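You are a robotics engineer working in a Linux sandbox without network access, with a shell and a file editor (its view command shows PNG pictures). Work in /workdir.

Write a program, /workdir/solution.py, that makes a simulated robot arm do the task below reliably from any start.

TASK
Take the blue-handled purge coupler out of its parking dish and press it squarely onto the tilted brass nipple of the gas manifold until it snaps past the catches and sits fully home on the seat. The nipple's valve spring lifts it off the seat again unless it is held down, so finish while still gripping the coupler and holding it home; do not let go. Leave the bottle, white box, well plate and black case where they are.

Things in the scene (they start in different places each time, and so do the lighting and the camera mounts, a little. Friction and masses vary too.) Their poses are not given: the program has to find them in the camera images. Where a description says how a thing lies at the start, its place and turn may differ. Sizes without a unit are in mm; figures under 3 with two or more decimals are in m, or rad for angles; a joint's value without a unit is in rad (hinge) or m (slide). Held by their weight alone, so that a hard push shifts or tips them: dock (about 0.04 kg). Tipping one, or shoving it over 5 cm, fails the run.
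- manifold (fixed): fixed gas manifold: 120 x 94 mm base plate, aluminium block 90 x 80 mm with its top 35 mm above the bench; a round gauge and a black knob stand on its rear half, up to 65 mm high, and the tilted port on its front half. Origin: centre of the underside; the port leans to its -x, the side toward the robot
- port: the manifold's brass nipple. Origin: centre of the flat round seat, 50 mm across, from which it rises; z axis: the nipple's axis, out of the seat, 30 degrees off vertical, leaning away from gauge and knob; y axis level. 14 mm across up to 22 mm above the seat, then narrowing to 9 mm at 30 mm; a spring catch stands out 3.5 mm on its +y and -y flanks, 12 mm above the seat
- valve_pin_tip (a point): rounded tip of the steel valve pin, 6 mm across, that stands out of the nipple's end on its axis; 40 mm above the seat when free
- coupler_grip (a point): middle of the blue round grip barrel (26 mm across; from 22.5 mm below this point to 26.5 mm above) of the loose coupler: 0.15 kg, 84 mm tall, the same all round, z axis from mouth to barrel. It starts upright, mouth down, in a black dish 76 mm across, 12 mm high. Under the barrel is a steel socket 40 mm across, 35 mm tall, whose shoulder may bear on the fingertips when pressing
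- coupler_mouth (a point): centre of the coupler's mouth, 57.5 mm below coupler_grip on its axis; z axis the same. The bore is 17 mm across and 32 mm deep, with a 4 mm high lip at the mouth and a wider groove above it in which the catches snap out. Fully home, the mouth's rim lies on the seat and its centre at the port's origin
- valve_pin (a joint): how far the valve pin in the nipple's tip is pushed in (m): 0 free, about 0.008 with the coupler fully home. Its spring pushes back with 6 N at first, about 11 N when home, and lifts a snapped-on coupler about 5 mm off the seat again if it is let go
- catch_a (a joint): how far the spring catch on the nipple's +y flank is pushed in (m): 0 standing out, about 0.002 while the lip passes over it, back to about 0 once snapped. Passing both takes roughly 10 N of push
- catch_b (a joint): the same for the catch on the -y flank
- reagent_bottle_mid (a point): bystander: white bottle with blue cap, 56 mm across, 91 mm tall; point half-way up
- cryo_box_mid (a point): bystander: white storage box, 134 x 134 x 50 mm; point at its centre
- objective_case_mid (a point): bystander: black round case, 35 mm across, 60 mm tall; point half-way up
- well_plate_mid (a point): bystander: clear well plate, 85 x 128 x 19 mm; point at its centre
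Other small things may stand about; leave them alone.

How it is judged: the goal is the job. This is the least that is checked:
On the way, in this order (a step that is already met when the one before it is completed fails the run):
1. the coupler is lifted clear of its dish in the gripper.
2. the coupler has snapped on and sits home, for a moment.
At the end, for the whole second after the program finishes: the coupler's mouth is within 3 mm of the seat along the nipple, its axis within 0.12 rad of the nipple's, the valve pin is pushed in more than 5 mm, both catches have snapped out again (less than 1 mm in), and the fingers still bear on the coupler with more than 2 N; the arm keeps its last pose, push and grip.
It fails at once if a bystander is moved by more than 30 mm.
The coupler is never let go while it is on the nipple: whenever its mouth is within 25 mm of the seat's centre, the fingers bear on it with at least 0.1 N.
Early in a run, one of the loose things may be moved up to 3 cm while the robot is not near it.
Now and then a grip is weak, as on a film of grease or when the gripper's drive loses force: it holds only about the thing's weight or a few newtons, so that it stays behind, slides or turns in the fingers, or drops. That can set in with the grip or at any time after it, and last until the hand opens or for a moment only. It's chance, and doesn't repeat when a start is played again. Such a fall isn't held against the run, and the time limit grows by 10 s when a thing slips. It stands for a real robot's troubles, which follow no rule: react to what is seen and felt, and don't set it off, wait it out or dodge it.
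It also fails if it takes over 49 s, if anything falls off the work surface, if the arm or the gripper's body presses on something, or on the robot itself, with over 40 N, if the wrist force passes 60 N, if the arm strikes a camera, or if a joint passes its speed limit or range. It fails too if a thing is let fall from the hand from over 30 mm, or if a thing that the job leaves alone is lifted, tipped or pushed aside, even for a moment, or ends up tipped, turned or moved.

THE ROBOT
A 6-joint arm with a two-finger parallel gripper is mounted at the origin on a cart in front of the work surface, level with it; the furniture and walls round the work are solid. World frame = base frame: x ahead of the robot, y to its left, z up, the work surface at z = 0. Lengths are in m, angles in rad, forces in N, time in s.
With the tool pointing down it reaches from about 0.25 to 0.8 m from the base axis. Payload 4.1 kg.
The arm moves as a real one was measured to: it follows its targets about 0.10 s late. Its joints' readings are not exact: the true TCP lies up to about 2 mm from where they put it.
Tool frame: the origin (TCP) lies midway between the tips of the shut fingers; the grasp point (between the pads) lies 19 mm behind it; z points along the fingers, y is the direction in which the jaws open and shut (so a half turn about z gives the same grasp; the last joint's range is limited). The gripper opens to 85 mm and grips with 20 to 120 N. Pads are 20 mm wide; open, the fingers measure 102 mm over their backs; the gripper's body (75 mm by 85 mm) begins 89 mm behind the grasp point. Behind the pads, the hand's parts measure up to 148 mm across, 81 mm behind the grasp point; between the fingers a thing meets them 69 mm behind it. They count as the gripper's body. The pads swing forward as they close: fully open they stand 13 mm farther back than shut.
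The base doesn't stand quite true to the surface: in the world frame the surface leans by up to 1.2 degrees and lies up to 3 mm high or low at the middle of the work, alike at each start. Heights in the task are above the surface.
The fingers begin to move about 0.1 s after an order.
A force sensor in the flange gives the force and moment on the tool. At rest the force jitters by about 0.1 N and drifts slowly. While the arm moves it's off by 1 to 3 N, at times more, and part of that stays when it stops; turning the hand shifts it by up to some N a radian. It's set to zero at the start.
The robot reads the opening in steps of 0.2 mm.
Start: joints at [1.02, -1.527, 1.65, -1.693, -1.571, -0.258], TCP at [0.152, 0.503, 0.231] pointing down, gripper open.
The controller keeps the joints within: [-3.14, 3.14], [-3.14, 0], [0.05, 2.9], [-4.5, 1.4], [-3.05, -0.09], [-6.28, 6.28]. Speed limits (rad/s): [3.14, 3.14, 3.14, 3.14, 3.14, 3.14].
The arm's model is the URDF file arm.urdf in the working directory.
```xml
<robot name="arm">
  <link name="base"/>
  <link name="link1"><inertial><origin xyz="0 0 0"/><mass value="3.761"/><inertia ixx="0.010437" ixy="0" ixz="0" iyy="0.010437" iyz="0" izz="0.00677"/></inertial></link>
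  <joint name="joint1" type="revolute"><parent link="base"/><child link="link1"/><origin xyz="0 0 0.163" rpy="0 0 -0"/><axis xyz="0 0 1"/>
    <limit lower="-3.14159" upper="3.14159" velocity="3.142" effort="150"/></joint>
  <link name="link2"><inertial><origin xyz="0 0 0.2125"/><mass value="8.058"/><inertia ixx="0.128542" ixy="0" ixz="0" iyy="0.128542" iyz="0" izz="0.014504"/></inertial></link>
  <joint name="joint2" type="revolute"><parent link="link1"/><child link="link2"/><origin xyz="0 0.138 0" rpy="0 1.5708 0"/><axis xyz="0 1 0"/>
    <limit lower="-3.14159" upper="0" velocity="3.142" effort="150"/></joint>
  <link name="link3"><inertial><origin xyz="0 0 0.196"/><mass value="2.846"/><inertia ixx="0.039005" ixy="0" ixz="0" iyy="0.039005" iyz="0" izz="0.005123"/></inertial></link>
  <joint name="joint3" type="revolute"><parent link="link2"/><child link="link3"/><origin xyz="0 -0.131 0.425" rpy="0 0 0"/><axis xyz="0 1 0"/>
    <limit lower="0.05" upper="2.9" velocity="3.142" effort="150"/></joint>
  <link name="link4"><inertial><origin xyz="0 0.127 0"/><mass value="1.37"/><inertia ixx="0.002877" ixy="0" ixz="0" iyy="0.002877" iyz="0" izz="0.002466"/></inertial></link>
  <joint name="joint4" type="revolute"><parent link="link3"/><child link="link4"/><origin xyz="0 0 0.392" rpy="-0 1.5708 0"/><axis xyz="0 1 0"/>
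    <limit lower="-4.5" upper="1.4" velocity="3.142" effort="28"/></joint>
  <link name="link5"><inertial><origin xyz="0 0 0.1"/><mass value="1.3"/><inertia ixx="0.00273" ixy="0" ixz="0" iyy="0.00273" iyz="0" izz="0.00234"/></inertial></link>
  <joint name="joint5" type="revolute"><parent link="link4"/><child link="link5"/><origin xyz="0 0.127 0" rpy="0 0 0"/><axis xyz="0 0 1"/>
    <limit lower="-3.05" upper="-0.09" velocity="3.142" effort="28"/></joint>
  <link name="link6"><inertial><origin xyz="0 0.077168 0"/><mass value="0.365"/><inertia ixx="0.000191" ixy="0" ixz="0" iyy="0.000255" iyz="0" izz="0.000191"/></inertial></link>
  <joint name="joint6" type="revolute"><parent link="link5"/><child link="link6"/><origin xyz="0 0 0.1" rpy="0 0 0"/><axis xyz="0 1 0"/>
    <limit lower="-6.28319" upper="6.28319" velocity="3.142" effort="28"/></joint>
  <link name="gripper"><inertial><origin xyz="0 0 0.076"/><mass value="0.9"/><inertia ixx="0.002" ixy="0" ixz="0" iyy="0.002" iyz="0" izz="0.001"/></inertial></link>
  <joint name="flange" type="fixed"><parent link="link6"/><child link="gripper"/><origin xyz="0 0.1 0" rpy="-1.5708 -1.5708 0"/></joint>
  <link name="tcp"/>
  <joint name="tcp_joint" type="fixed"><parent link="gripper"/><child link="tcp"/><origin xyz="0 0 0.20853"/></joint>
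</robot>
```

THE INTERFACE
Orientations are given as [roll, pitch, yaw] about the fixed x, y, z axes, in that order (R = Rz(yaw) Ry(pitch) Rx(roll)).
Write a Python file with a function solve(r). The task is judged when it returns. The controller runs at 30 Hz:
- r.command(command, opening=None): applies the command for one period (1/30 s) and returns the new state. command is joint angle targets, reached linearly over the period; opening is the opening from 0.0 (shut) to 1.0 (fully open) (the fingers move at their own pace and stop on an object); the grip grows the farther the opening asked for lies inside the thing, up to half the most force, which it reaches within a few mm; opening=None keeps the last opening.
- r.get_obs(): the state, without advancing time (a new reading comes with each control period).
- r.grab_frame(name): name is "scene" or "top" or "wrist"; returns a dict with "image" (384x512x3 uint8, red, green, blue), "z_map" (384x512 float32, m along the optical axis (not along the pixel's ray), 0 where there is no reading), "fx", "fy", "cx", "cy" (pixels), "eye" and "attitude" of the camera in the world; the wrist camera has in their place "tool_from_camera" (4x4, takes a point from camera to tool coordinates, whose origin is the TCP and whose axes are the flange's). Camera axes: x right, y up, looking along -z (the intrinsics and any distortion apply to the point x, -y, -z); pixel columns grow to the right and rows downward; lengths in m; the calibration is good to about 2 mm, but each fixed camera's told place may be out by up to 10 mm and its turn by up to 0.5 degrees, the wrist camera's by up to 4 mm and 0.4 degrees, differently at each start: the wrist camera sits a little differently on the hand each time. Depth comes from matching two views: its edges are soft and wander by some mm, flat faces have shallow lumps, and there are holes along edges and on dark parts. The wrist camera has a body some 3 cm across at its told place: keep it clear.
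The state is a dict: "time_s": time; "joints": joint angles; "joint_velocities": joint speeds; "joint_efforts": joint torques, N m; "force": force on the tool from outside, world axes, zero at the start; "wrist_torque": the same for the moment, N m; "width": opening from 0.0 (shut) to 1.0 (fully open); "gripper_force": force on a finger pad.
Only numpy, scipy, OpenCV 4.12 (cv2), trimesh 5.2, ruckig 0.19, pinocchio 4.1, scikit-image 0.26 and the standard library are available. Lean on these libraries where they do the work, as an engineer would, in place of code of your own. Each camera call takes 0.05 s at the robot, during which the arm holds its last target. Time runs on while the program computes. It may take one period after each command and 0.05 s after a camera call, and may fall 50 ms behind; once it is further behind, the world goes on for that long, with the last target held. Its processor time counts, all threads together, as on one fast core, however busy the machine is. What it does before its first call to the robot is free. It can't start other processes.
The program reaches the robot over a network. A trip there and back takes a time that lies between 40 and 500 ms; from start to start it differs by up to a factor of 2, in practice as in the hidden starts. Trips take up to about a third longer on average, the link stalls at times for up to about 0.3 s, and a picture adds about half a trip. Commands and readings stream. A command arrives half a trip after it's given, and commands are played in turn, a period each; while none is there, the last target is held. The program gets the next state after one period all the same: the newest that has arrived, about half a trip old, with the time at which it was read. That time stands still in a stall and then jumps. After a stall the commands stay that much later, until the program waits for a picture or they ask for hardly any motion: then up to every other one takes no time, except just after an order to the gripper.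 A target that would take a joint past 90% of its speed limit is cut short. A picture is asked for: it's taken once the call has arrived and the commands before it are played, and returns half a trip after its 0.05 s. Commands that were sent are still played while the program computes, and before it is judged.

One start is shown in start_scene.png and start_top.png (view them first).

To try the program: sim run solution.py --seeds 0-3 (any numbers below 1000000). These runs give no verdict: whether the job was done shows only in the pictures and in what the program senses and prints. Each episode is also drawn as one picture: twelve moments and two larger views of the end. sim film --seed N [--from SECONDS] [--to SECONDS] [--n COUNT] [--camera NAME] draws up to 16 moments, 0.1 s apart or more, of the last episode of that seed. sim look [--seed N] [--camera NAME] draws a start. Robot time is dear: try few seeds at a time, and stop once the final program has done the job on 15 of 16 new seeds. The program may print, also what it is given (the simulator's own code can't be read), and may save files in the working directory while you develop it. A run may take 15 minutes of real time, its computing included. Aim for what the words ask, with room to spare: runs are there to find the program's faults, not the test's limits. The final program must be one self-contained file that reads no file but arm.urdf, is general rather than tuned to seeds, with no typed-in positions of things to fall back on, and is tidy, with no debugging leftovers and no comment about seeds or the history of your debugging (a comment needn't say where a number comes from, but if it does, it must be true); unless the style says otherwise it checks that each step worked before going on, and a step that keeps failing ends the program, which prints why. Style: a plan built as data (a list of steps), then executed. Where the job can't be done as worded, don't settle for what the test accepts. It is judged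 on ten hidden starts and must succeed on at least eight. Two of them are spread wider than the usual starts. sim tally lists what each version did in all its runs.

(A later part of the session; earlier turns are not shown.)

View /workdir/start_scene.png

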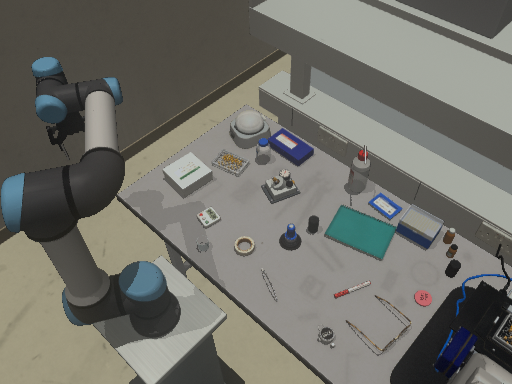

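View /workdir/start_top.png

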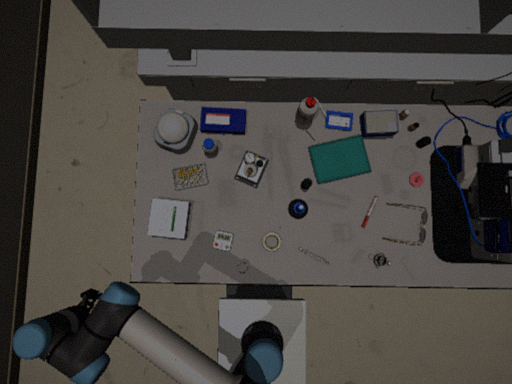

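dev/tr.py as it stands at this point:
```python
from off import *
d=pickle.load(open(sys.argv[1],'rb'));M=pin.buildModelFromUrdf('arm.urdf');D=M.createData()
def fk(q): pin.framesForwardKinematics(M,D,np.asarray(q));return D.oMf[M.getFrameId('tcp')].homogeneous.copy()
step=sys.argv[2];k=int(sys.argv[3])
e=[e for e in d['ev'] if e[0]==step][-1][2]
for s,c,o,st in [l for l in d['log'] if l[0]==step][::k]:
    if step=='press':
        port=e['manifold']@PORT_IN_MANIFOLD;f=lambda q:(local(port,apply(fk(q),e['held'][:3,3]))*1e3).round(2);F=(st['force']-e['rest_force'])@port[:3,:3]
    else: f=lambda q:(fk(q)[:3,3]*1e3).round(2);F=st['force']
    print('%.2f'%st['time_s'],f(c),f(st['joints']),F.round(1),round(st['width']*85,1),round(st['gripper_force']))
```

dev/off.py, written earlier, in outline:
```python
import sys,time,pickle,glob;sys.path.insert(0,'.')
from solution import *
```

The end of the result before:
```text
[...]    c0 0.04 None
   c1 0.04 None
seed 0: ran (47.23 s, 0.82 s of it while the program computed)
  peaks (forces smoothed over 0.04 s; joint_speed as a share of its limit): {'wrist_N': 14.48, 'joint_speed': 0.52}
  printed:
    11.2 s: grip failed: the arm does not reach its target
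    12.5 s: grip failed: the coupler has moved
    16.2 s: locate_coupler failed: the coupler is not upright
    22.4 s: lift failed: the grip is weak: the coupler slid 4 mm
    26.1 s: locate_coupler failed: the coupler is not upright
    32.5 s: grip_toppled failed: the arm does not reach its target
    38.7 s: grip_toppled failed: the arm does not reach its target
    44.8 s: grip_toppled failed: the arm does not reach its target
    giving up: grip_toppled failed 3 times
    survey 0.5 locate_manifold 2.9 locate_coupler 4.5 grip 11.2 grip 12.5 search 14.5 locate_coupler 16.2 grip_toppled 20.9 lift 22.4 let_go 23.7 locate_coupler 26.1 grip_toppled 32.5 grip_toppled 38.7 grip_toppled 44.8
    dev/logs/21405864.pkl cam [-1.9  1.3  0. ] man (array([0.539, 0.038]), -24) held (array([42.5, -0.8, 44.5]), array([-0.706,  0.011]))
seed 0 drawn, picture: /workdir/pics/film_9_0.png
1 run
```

```bash
cd /workdir; python dev/tr.py dev/logs/21405864.pkl grip 2 | sed -n 25,110p
```

View /workdir/pics/film_9_0.png

```text
6.28 [497.35 -79.52  51.56] [497.53 -79.69  72.37] [-0.1  0.   0.3] 56.1 0
6.34 [497.34 -79.5   49.18] [497.39 -79.6   63.14] [ 0.4 -0.3 -0.1] 56.1 0
6.40 [497.34 -79.5   48.65] [497.24 -79.5   56.57] [ 0.2 -0.2 -0.8] 56.1 0
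6.47 [497.34 -79.5   48.65] [497.12 -79.42  51.25] [ 0.1  0.4 -0.1] 56.1 0
6.54 [497.34 -79.5   48.65] [497.18 -79.43  49.33] [ 0.2 -0.2 -0.1] 56.1 0
6.60 [497.34 -79.5   48.65] [497.21 -79.46  48.74] [ 0.4 -0.2  0.2] 56.1 0
6.67 [497.34 -79.5   48.65] [497.3  -79.51  48.64] [0.4 0.1 0.4] 55.4 0
6.73 [497.34 -79.5   48.65] [497.33 -79.5   48.64] [0.6 0.  0.4] 49.6 0
6.80 [497.34 -79.5   48.65] [497.34 -79.53  48.66] [0.4 0.2 0.5] 42.6 0
6.88 [497.34 -79.5   48.65] [497.34 -79.5   48.66] [ 0.3 -0.1  0.2] 34.5 0
6.94 [497.34 -79.5   48.65] [497.33 -79.49  48.63] [0.3 0.2 0.2] 31.0 0
7.01 [497.34 -79.5   48.65] [497.34 -79.49  48.65] [ 0.4 -0.   0.4] 31.0 0
7.07 [497.34 -79.5   48.48] [497.32 -79.52  48.63] [0.4 0.1 0.3] 31.0 0
7.14 [497.34 -79.5   48.15] [497.32 -79.48  48.62] [0.5 0.1 0.4] 31.0 0
7.21 [497.35 -79.5   47.81] [497.36 -79.5   48.63] [0.2 0.1 0.3] 31.0 0
7.28 [497.35 -79.5   47.48] [497.34 -79.49  48.34] [ 0.6  0.2 -0.1] 31.0 0
7.33 [497.35 -79.5   47.15] [497.35 -79.49  48.08] [ 0.4  0.  -0. ] 31.0 0
7.40 [497.36 -79.49  46.81] [497.35 -79.48  47.75] [ 0.5 -0.2  0.4] 31.0 0
7.47 [497.36 -79.49  46.48] [497.36 -79.5   47.44] [ 0.6 -0.3  0.1] 31.0 0
7.54 [497.37 -79.49  46.15] [497.37 -79.5   47.05] [0.9 0.6 0.3] 31.0 0
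7.61 [497.37 -79.49  45.81] [497.36 -79.49  46.7 ] [0.8 0.1 0.1] 31.0 0
7.67 [497.38 -79.49  45.48] [497.34 -79.49  46.42] [ 0.8  0.2 -0.3] 31.0 0
7.74 [497.38 -79.49  45.15] [497.36 -79.5   46.03] [0.7 0.3 0.2] 31.0 0
7.80 [497.39 -79.49  44.81] [497.37 -79.49  45.79] [1.  0.4 0.1] 31.0 0
7.88 [497.39 -79.49  44.48] [497.39 -79.5   45.39] [0.9 0.4 0.1] 31.0 0
7.93 [497.39 -79.49  44.15] [497.38 -79.48  45.09] [1.  0.3 0.1] 31.0 0
8.01 [497.4  -79.49  43.81] [497.41 -79.48  44.75] [ 0.6 -0.1  0.4] 31.0 0
8.07 [497.4  -79.48  43.48] [497.39 -79.48  44.38] [1.  0.4 0.3] 31.0 0
8.14 [497.41 -79.48  43.15] [497.4  -79.47  44.04] [0.6 0.1 0.6] 31.0 0
8.21 [497.41 -79.48  42.81] [497.4  -79.52  43.72] [0.5 0.1 0.7] 31.0 0
8.28 [497.42 -79.48  42.48] [497.4  -79.47  43.37] [0.7 0.1 0.3] 31.0 0
8.33 [497.42 -79.48  42.15] [497.4  -79.49  43.09] [ 0.6 -0.6  0.5] 31.0 0
8.41 [497.42 -79.48  41.81] [497.41 -79.49  42.73] [ 0.2 -0.2  0.5] 31.0 0
8.47 [497.43 -79.48  41.48] [497.43 -79.49  42.38] [ 0.5 -0.2  0.7] 31.0 0
8.54 [497.43 -79.48  41.15] [497.44 -79.5   42.08] [0.7 0.1 0.5] 31.0 0
8.60 [497.44 -79.48  40.81] [497.44 -79.49  41.78] [ 0.5 -0.1  0.4] 31.0 0
8.67 [497.44 -79.48  40.48] [497.43 -79.47  41.43] [ 0.3 -0.3  0.2] 31.0 0
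8.74 [497.45 -79.47  40.15] [497.43 -79.51  41.06] [ 0.4 -0.2  0.5] 31.0 0
8.81 [497.45 -79.47  39.81] [497.45 -79.49  40.72] [ 0.5 -0.1  2.5] 31.0 1
8.88 [497.45 -79.47  39.48] [497.62 -79.54  40.59] [-2.1  0.7  8. ] 31.0 4
8.94 [497.44 -79.48  40.59] [497.78 -79.63  40.56] [-2.9  1.  12.4] 31.0 6
9.01 [497.44 -79.48  40.59] [497.9  -79.67  40.47] [-3.6  1.4 15.1] 31.0 7
9.07 [497.44 -79.48  40.59] [497.74 -79.6   40.7 ] [ 0.2 -0.3  2.8] 31.0 1
9.14 [497.44 -79.48  40.59] [497.65 -79.58  40.75] [ 2.4 -0.9  2.7] 30.6 1
9.21 [497.44 -79.48  40.59] [497.81 -79.6   41.02] [-5.8  1.9 16.4] 25.5 12
9.28 [497.44 -79.48  40.59] [497.99 -79.68  41.34] [-2.   0.8 11.7] 23.3 60
9.33 [497.44 -79.48  40.59] [497.98 -79.72  41.33] [-2.   0.8 12.1] 23.3 60
9.41 [497.44 -79.48  40.59] [497.98 -79.7   41.34] [-0.5 -0.   9.4] 23.3 62
9.45 [497.44 -79.48  40.59] [498.   -79.74  41.33] [-1.4  0.4 11.1] 23.3 63
9.54 [497.44 -79.48  40.59] [497.9  -79.67  41.09] [ 1.  -0.3  5.7] 25.3 14
9.61 [497.44 -79.48  40.59] [497.9 -79.7  41.1] [ 0.8 -0.3  6. ] 25.5 13
9.67 [497.44 -79.48  40.59] [497.91 -79.67  41.06] [ 0.3 -0.4  6. ] 25.5 12
9.74 [497.44 -79.48  40.59] [497.92 -79.68  41.09] [ 0.2 -0.2  6.1] 25.5 12
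9.80 [497.44 -79.48  40.59] [497.92 -79.71  41.09] [ 0.7 -0.1  5.9] 25.5 12
9.88 [497.44 -79.48  40.59] [497.91 -79.69  41.08] [ 0.6 -0.2  6. ] 25.5 12
9.94 [497.44 -79.48  40.59] [497.89 -79.67  41.07] [ 0.8 -0.2  5.9] 25.5 12
10.01 [497.44 -79.48  40.59] [497.94 -79.71  41.11] [ 0.7 -0.4  6.2] 25.5 12
10.07 [497.44 -79.48  40.59] [498.09 -79.76  41.34] [-0.3 -0.   9.9] 23.3 63
10.13 [497.44 -79.48  40.59] [498.11 -79.78  41.34] [ 0.2 -0.1  9.7] 23.3 63
10.21 [497.44 -79.48  40.59] [498.08 -79.79  41.33] [0.1 0.2 9.6] 23.3 63
10.27 [497.44 -79.48  40.59] [498.1  -79.76  41.34] [0.  0.4 9.6] 23.3 63
10.34 [497.44 -79.48  40.59] [498.12 -79.8   41.36] [0.1 0.1 9.7] 23.3 63
10.41 [497.44 -79.48  40.59] [498.11 -79.8   41.37] [-0.1  0.1  9.7] 23.3 63
10.47 [497.44 -79.48  40.59] [498.11 -79.76  41.35] [ 0.2  0.3 10. ] 23.3 63
10.54 [497.44 -79.48  40.59] [498.11 -79.81  41.36] [0.1 0.2 9.8] 23.3 63
10.61 [497.44 -79.48  40.59] [498.11 -79.78  41.36] [-0.1  0.   9.6] 23.3 63
10.68 [497.44 -79.48  40.59] [498.1  -79.78  41.34] [-0.1  0.3  9.8] 23.3 63
10.74 [497.44 -79.48  40.59] [498.09 -79.78  41.33] [ 0.1 -0.   9.7] 23.3 63
10.81 [497.44 -79.48  40.59] [498.1  -79.79  41.36] [0.  0.1 9.8] 23.3 63
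10.88 [497.44 -79.48  40.59] [498.09 -79.75  41.34] [0.2 0.2 9.8] 23.3 63
10.93 [497.44 -79.48  40.59] [498.06 -79.78  41.29] [0.2 0.  9.6] 23.3 63
11.00 [497.44 -79.48  40.59] [498.11 -79.75  41.36] [0.3 0.2 9.5] 23.3 63
11.07 [497.44 -79.48  40.59] [498.11 -79.79  41.35] [-0.2  0.2  9.6] 23.3 63
11.13 [497.44 -79.48  40.59] [498.1  -79.78  41.35] [ 0.2 -0.2  9.6] 23.3 63
11.20 [497.44 -79.48  40.59] [498.11 -79.78  41.35] [0.2 0.1 9.8] 23.3 63
11.28 [497.44 -79.48  40.62] [498.1  -79.76  41.34] [-0.2  0.2  9.6] 23.3 63
11.34 [497.43 -79.48  41.39] [498.09 -79.79  41.32] [0.1 0.3 9.6] 23.3 63
11.40 [497.39 -79.49  44.29] [498.07 -79.79  41.32] [-0.  -0.   9.8] 23.3 63
11.47 [497.31 -79.51  50.51] [497.95 -79.73  41.44] [ 1.5 -0.3  1.2] 23.3 61
11.53 [497.19 -79.53  59.88] [497.35 -79.45  42.02] [ 0.2 -0.  -2.3] 23.3 60
11.61 [497.04 -79.57  71.1 ] [497.04 -79.39  45.71] [ 0.  -0.3 -3. ] 23.3 60
11.68 [496.89 -79.6   82.74] [496.94 -79.4   52.45] [ 0.4 -1.  -2.7] 23.3 61
11.73 [496.75 -79.63  93.39] [496.92 -79.43  60.61] [ 1.3 -0.8 -2.5] 23.3 61
11.80 [496.64 -79.66 101.63] [496.9  -79.54  71.52] [ 0.6  0.1 -2. ] 23.3 61
11.88 [496.58 -79.67 106.44] [496.87 -79.6   84.2 ] [ 0.1 -0.8 -1.8] 23.3 61
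11.94 [496.55 -79.68 108.33] [496.86 -79.68  94.25] [ 1.1 -0.1 -1.5] 23.3 61
```

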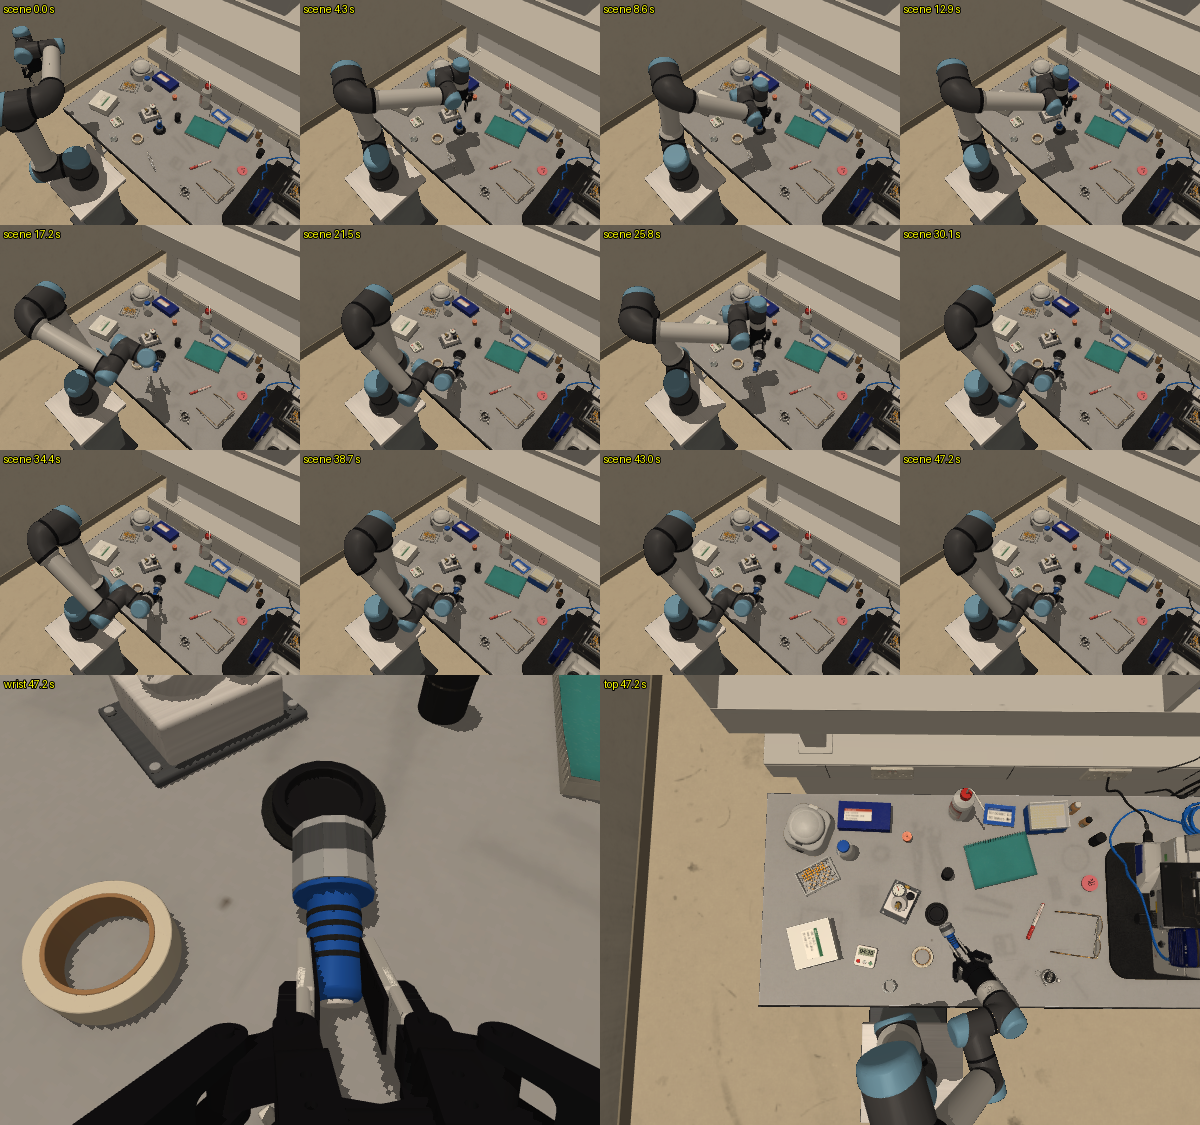

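```bash
cd /workdir; cat > dev/x.py <<'E'
from off import *
np.set_printoptions(suppress=True,precision=4,linewidth=200)
d=pickle.load(open('dev/logs/21405864.pkl','rb'))
print([(round(s['time_s'],2),round(o*85,1),round(s['gripper_force'])) for _,c,o,s in d['log'] if 8.9<s['time_s']<10.2])
for n,t,e in d['ev']:
    print(n,t,None if e['coupler'] is None else (local(e['bench'],e['coupler'][:3,3]),e['coupler'][:3,2]),None if e['held'] is None else (e['held'][:3,3],e['held'][:3,2]))
for n,c,o,s in d['log'][::3]:
    if 19.3<s['time_s']<22.5 or 29<s['time_s']<31: print(n,round(s['time_s'],2),s['force'].round(1),round(s['width']*85,1),round(s['gripper_force']),abs(c-s['joints']).max().round(4),c.round(2))
fr=[f for f in d['frames'] if f[1]=='wrist'][3:15]
ims=[cv2.putText(f[2]['image'][...,::-1].copy(),'%s %.1f'%(f[0],f[3]['time_s']),(5,20),0,.6,(0,0,255),2) for f in fr]
cv2.imwrite('dev/a.png',np.vstack([np.hstack(ims[i:i+4]) for i in (0,4,8)]))
E
python dev/x.py
```

View /workdir/dev/a.png

```text
[(8.91, np.float64(31.0), 5), (8.94, np.float64(31.0), 6), (8.97, np.float64(28.3), 7), (9.01, np.float64(25.6), 7), (9.04, np.float64(22.9), 3), (9.07, np.float64(20.2), 1), (9.11, np.float64(17.4), 1), (9.14, np.float64(14.7), 1), (9.18, np.float64(12.0), 5), (9.21, np.float64(12.0), 12), (9.24, np.float64(12.0), 58), (9.28, np.float64(12.0), 60), (9.31, np.float64(12.0), 60), (9.33, np.float64(12.0), 60), (9.38, np.float64(12.0), 60), (9.41, np.float64(12.0), 62), (9.44, np.float64(12.0), 63), (9.45, np.float64(12.0), 63), (9.45, np.float64(12.0), 63), (9.54, np.float64(12.0), 14), (9.57, np.float64(12.0), 14), (9.61, np.float64(12.0), 13), (9.63, np.float64(12.0), 12), (9.67, np.float64(12.0), 12), (9.71, np.float64(12.0), 12), (9.74, np.float64(12.0), 12), (9.78, np.float64(12.0), 12), (9.8, np.float64(12.0), 12), (9.83, np.float64(12.0), 12), (9.88, np.float64(12.0), 12), (9.9, np.float64(12.0), 12), (9.94, np.float64(12.0), 12), (9.97, np.float64(12.0), 12), (10.01, np.float64(12.0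), 12), (10.03, np.float64(12.0), 63), (10.07, np.float64(12.0), 63), (10.1, np.float64(12.0), 63), (10.13, np.float64(12.0), 63), (10.17, np.float64(12.0), 63)]
survey 0.5 None None
locate_manifold 2.9 None None
locate_coupler 4.5 (array([ 0.4973, -0.0788,  0.0048]), array([ 0.0157, -0.0141,  0.9998])) None
grip 11.2 (array([ 0.4974, -0.079 ,  0.0049]), array([-0.0035, -0.0091,  1.    ])) None
grip 12.5 (array([ 0.4974, -0.079 ,  0.0049]), array([-0.0035, -0.0091,  1.    ])) None
search 14.5 (array([ 0.4974, -0.079 ,  0.0049]), array([-0.0035, -0.0091,  1.    ])) None
locate_coupler 16.2 (array([ 0.4636, -0.1005,  0.0247]), array([-0.8643, -0.4741, -0.168 ])) None
grip_toppled 20.9 (array([ 0.4604, -0.1011,  0.0226]), array([-0.8581, -0.4851, -0.1681])) (array([ 0.0504, -0.0006,  0.035 ]), array([-0.8117,  0.006 , -0.584 ]))
lift 22.4 (array([ 0.4604, -0.1011,  0.0226]), array([-0.8581, -0.4851, -0.1681])) (array([ 0.0425, -0.0008,  0.0445]), array([-0.7062,  0.0113, -0.708 ]))
let_go 23.7 (array([ 0.4604, -0.1011,  0.0226]), array([-0.8581, -0.4851, -0.1681])) (array([ 0.0425, -0.0008,  0.0445]), array([-0.7062,  0.0113, -0.708 ]))
locate_coupler 26.1 (array([ 0.4608, -0.101 ,  0.0245]), array([-0.8571, -0.4857, -0.1719])) (array([ 0.0425, -0.0008,  0.0445]), array([-0.7062,  0.0113, -0.708 ]))
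grip_toppled 32.5 (array([ 0.4597, -0.1007,  0.0227]), array([-0.8564, -0.4876, -0.1698])) (array([ 0.0425, -0.0008,  0.0445]), array([-0.7062,  0.0113, -0.708 ]))
grip_toppled 38.7 (array([ 0.4597, -0.1007,  0.0226]), array([-0.857 , -0.4868, -0.169 ])) (array([ 0.0425, -0.0008,  0.0445]), array([-0.7062,  0.0113, -0.708 ]))
grip_toppled 44.8 (array([ 0.4592, -0.101 ,  0.0227]), array([-0.8581, -0.4843, -0.1708])) (array([ 0.0425, -0.0008,  0.0445]), array([-0.7062,  0.0113, -0.708 ]))
grip_toppled 19.34 [ 1.5 -2.9  2.8] 46.0 0 0.1217 [-1.32 -1.67  2.61 -2.25 -0.8  -1.93]
grip_toppled 19.45 [ 1.3 -2.1  4.1] 46.0 0 0.1193 [-1.29 -1.63  2.61 -2.32 -0.8  -1.9 ]
grip_toppled 19.55 [ 1.7 -2.6  3.3] 46.0 0 0.1087 [-1.28 -1.6   2.62 -2.38 -0.8  -1.88]
grip_toppled 19.64 [ 1.7 -1.8  3.7] 46.0 0 0.0704 [-1.27 -1.58  2.62 -2.4  -0.79 -1.87]
grip_toppled 19.75 [ 1.7 -2.5  3.3] 46.0 0 0.0208 [-1.27 -1.58  2.62 -2.4  -0.79 -1.87]
grip_toppled 19.84 [ 1.9 -2.4  3.3] 46.0 0 0.0044 [-1.27 -1.58  2.62 -2.4  -0.79 -1.87]
grip_toppled 19.95 [ 1.5 -2.6  3.9] 46.0 0 0.0006 [-1.27 -1.58  2.62 -2.4  -0.79 -1.87]
grip_toppled 20.05 [ 1.5 -2.5  3.6] 46.0 0 0.0001 [-1.27 -1.58  2.62 -2.4  -0.79 -1.87]
grip_toppled 20.15 [ 2.  -2.7  3.9] 46.0 0 0.0 [-1.27 -1.58  2.62 -2.4  -0.79 -1.87]
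grip_toppled 20.25 [ 1.8 -2.3  3.8] 41.3 0 0.0 [-1.27 -1.58  2.62 -2.4  -0.79 -1.87]
grip_toppled 20.34 [ 1.9 -2.6  3.9] 28.0 0 0.0 [-1.27 -1.58  2.62 -2.4  -0.79 -1.87]
grip_toppled 20.45 [ 1.3 -2.2  8. ] 20.3 61 0.0006 [-1.27 -1.58  2.62 -2.4  -0.79 -1.87]
grip_toppled 20.55 [ 1.2 -2.3  7.7] 20.3 61 0.0006 [-1.27 -1.58  2.62 -2.4  -0.79 -1.87]
grip_toppled 20.64 [ 2.1 -2.7  3.3] 24.0 20 0.0003 [-1.27 -1.58  2.62 -2.4  -0.79 -1.87]
lift 21.01 [ 1.2 -2.7  4.6] 23.5 21 0.0006 [-1.27 -1.58  2.62 -2.4  -0.79 -1.87]
lift 21.12 [ 1.3 -2.5  4.3] 23.5 21 0.0071 [-1.27 -1.59  2.62 -2.39 -0.79 -1.87]
lift 21.21 [ 2.2 -2.5  3.2] 23.5 21 0.02 [-1.27 -1.6   2.62 -2.38 -0.79 -1.87]
lift 21.32 [ 1.8 -1.7  2.5] 23.5 21 0.0248 [-1.27 -1.61  2.61 -2.36 -0.79 -1.87]
lift 21.42 [ 2.4 -1.8  3.2] 23.5 21 0.0163 [-1.27 -1.62  2.61 -2.36 -0.79 -1.87]
lift 21.52 [ 2.2 -2.2  3. ] 23.5 21 0.0052 [-1.27 -1.62  2.61 -2.36 -0.79 -1.87]
lift 21.62 [ 2.2 -2.2  2.1] 23.5 21 0.0009 [-1.27 -1.62  2.61 -2.36 -0.79 -1.87]
lift 21.92 [ 2.2 -2.4  2.3] 23.5 21 0.0001 [-1.27 -1.62  2.61 -2.36 -0.79 -1.87]
lift 22.01 [ 2.3 -2.3  2.1] 23.5 21 0.0015 [-1.27 -1.62  2.61 -2.36 -0.79 -1.87]
lift 22.12 [ 2.2 -2.6  2.3] 23.5 21 0.0108 [-1.27 -1.61  2.61 -2.37 -0.79 -1.87]
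lift 22.21 [ 2.  -2.4  2.4] 23.5 21 0.0218 [-1.27 -1.6   2.62 -2.38 -0.79 -1.87]
lift 22.32 [ 1.7 -2.2  4.3] 23.5 21 0.0201 [-1.27 -1.59  2.62 -2.39 -0.79 -1.87]
lift 22.42 [ 1.5 -2.5  3.9] 23.5 21 0.0091 [-1.27 -1.59  2.62 -2.39 -0.79 -1.87]
grip_toppled 29.02 [ 2.3 -2.3  4.5] 46.0 0 0.0489 [-1.39 -1.76  2.57 -2.06 -0.83 -2.03]
grip_toppled 29.12 [ 1.9 -2.7  4.5] 46.0 0 0.092 [-1.36 -1.73  2.58 -2.12 -0.82 -2.  ]
grip_toppled 29.22 [ 1.9 -3.2  3.6] 46.0 0 0.1117 [-1.34 -1.7   2.59 -2.19 -0.81 -1.97]
grip_toppled 29.31 [ 1.  -2.7  4.5] 46.0 0 0.1234 [-1.32 -1.66  2.6  -2.25 -0.81 -1.94]
grip_toppled 29.41 [ 1.5 -3.2  4.6] 46.0 0 0.1263 [-1.29 -1.63  2.61 -2.32 -0.8  -1.91]
grip_toppled 29.51 [ 1.1 -1.7  3.5] 46.0 0 0.1124 [-1.28 -1.6   2.62 -2.37 -0.8  -1.88]
grip_toppled 29.62 [ 1.5 -1.6  2.8] 46.0 0 0.0601 [-1.27 -1.59  2.62 -2.39 -0.8  -1.88]
grip_toppled 29.72 [ 2.  -2.3  3. ] 46.0 0 0.0178 [-1.27 -1.59  2.62 -2.39 -0.8  -1.88]
grip_toppled 29.82 [ 1.6 -1.6  3.8] 46.0 0 0.0031 [-1.27 -1.59  2.62 -2.39 -0.8  -1.88]
grip_toppled 29.91 [ 1.7 -2.   3.6] 46.0 0 0.0006 [-1.27 -1.59  2.62 -2.39 -0.8  -1.88]
grip_toppled 30.02 [ 1.5 -2.2  3.8] 46.0 0 0.0001 [-1.27 -1.59  2.62 -2.39 -0.8  -1.88]
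grip_toppled 30.11 [ 1.6 -2.5  3.8] 46.0 0 0.0001 [-1.27 -1.59  2.62 -2.39 -0.8  -1.88]
grip_toppled 30.15 [ 1.5 -2.5  4. ] 46.0 0 0.0 [-1.27 -1.59  2.62 -2.39 -0.8  -1.88]
grip_toppled 30.15 [ 1.5 -2.5  4. ] 46.0 0 0.0 [-1.27 -1.59  2.62 -2.39 -0.8  -1.88]
grip_toppled 30.41 [ 1.6 -2.4  3.9] 26.5 0 0.0 [-1.27 -1.59  2.62 -2.39 -0.8  -1.88]
grip_toppled 30.52 [ 0.6 -2.8  7.3] 23.3 24 0.0001 [-1.27 -1.59  2.62 -2.39 -0.8  -1.88]
grip_toppled 30.62 [ 0.9 -2.   8.5] 20.3 61 0.0006 [-1.27 -1.59  2.62 -2.39 -0.8  -1.88]
grip_toppled 30.71 [ 1.  -2.2  7.9] 20.3 61 0.0006 [-1.27 -1.59  2.62 -2.39 -0.8  -1.88]
grip_toppled 30.82 [ 0.9 -2.4  8.1] 20.3 61 0.0006 [-1.27 -1.59  2.62 -2.39 -0.8  -1.88]
grip_toppled 30.92 [ 1.  -2.2  8.2] 20.3 61 0.0006 [-1.27 -1.59  2.62 -2.39 -0.8  -1.88]
Traceback (most recent call last):
  File "/workdir/dev/x.py", line 11, in <module>
    cv2.imwrite('dev/a.png',np.vstack([np.hstack(ims[i:i+4]) for i in (0,4,8)]))
                            ~~~~~~~~~^^^^^^^^^^^^^^^^^^^^^^^^^^^^^^^^^^^^^^^^^^
ValueError: all the input array dimensions except for the concatenation axis must match exactly, but along dimension 1, the array at index 0 has size 2048 and the array at index 2 has size 1536
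```

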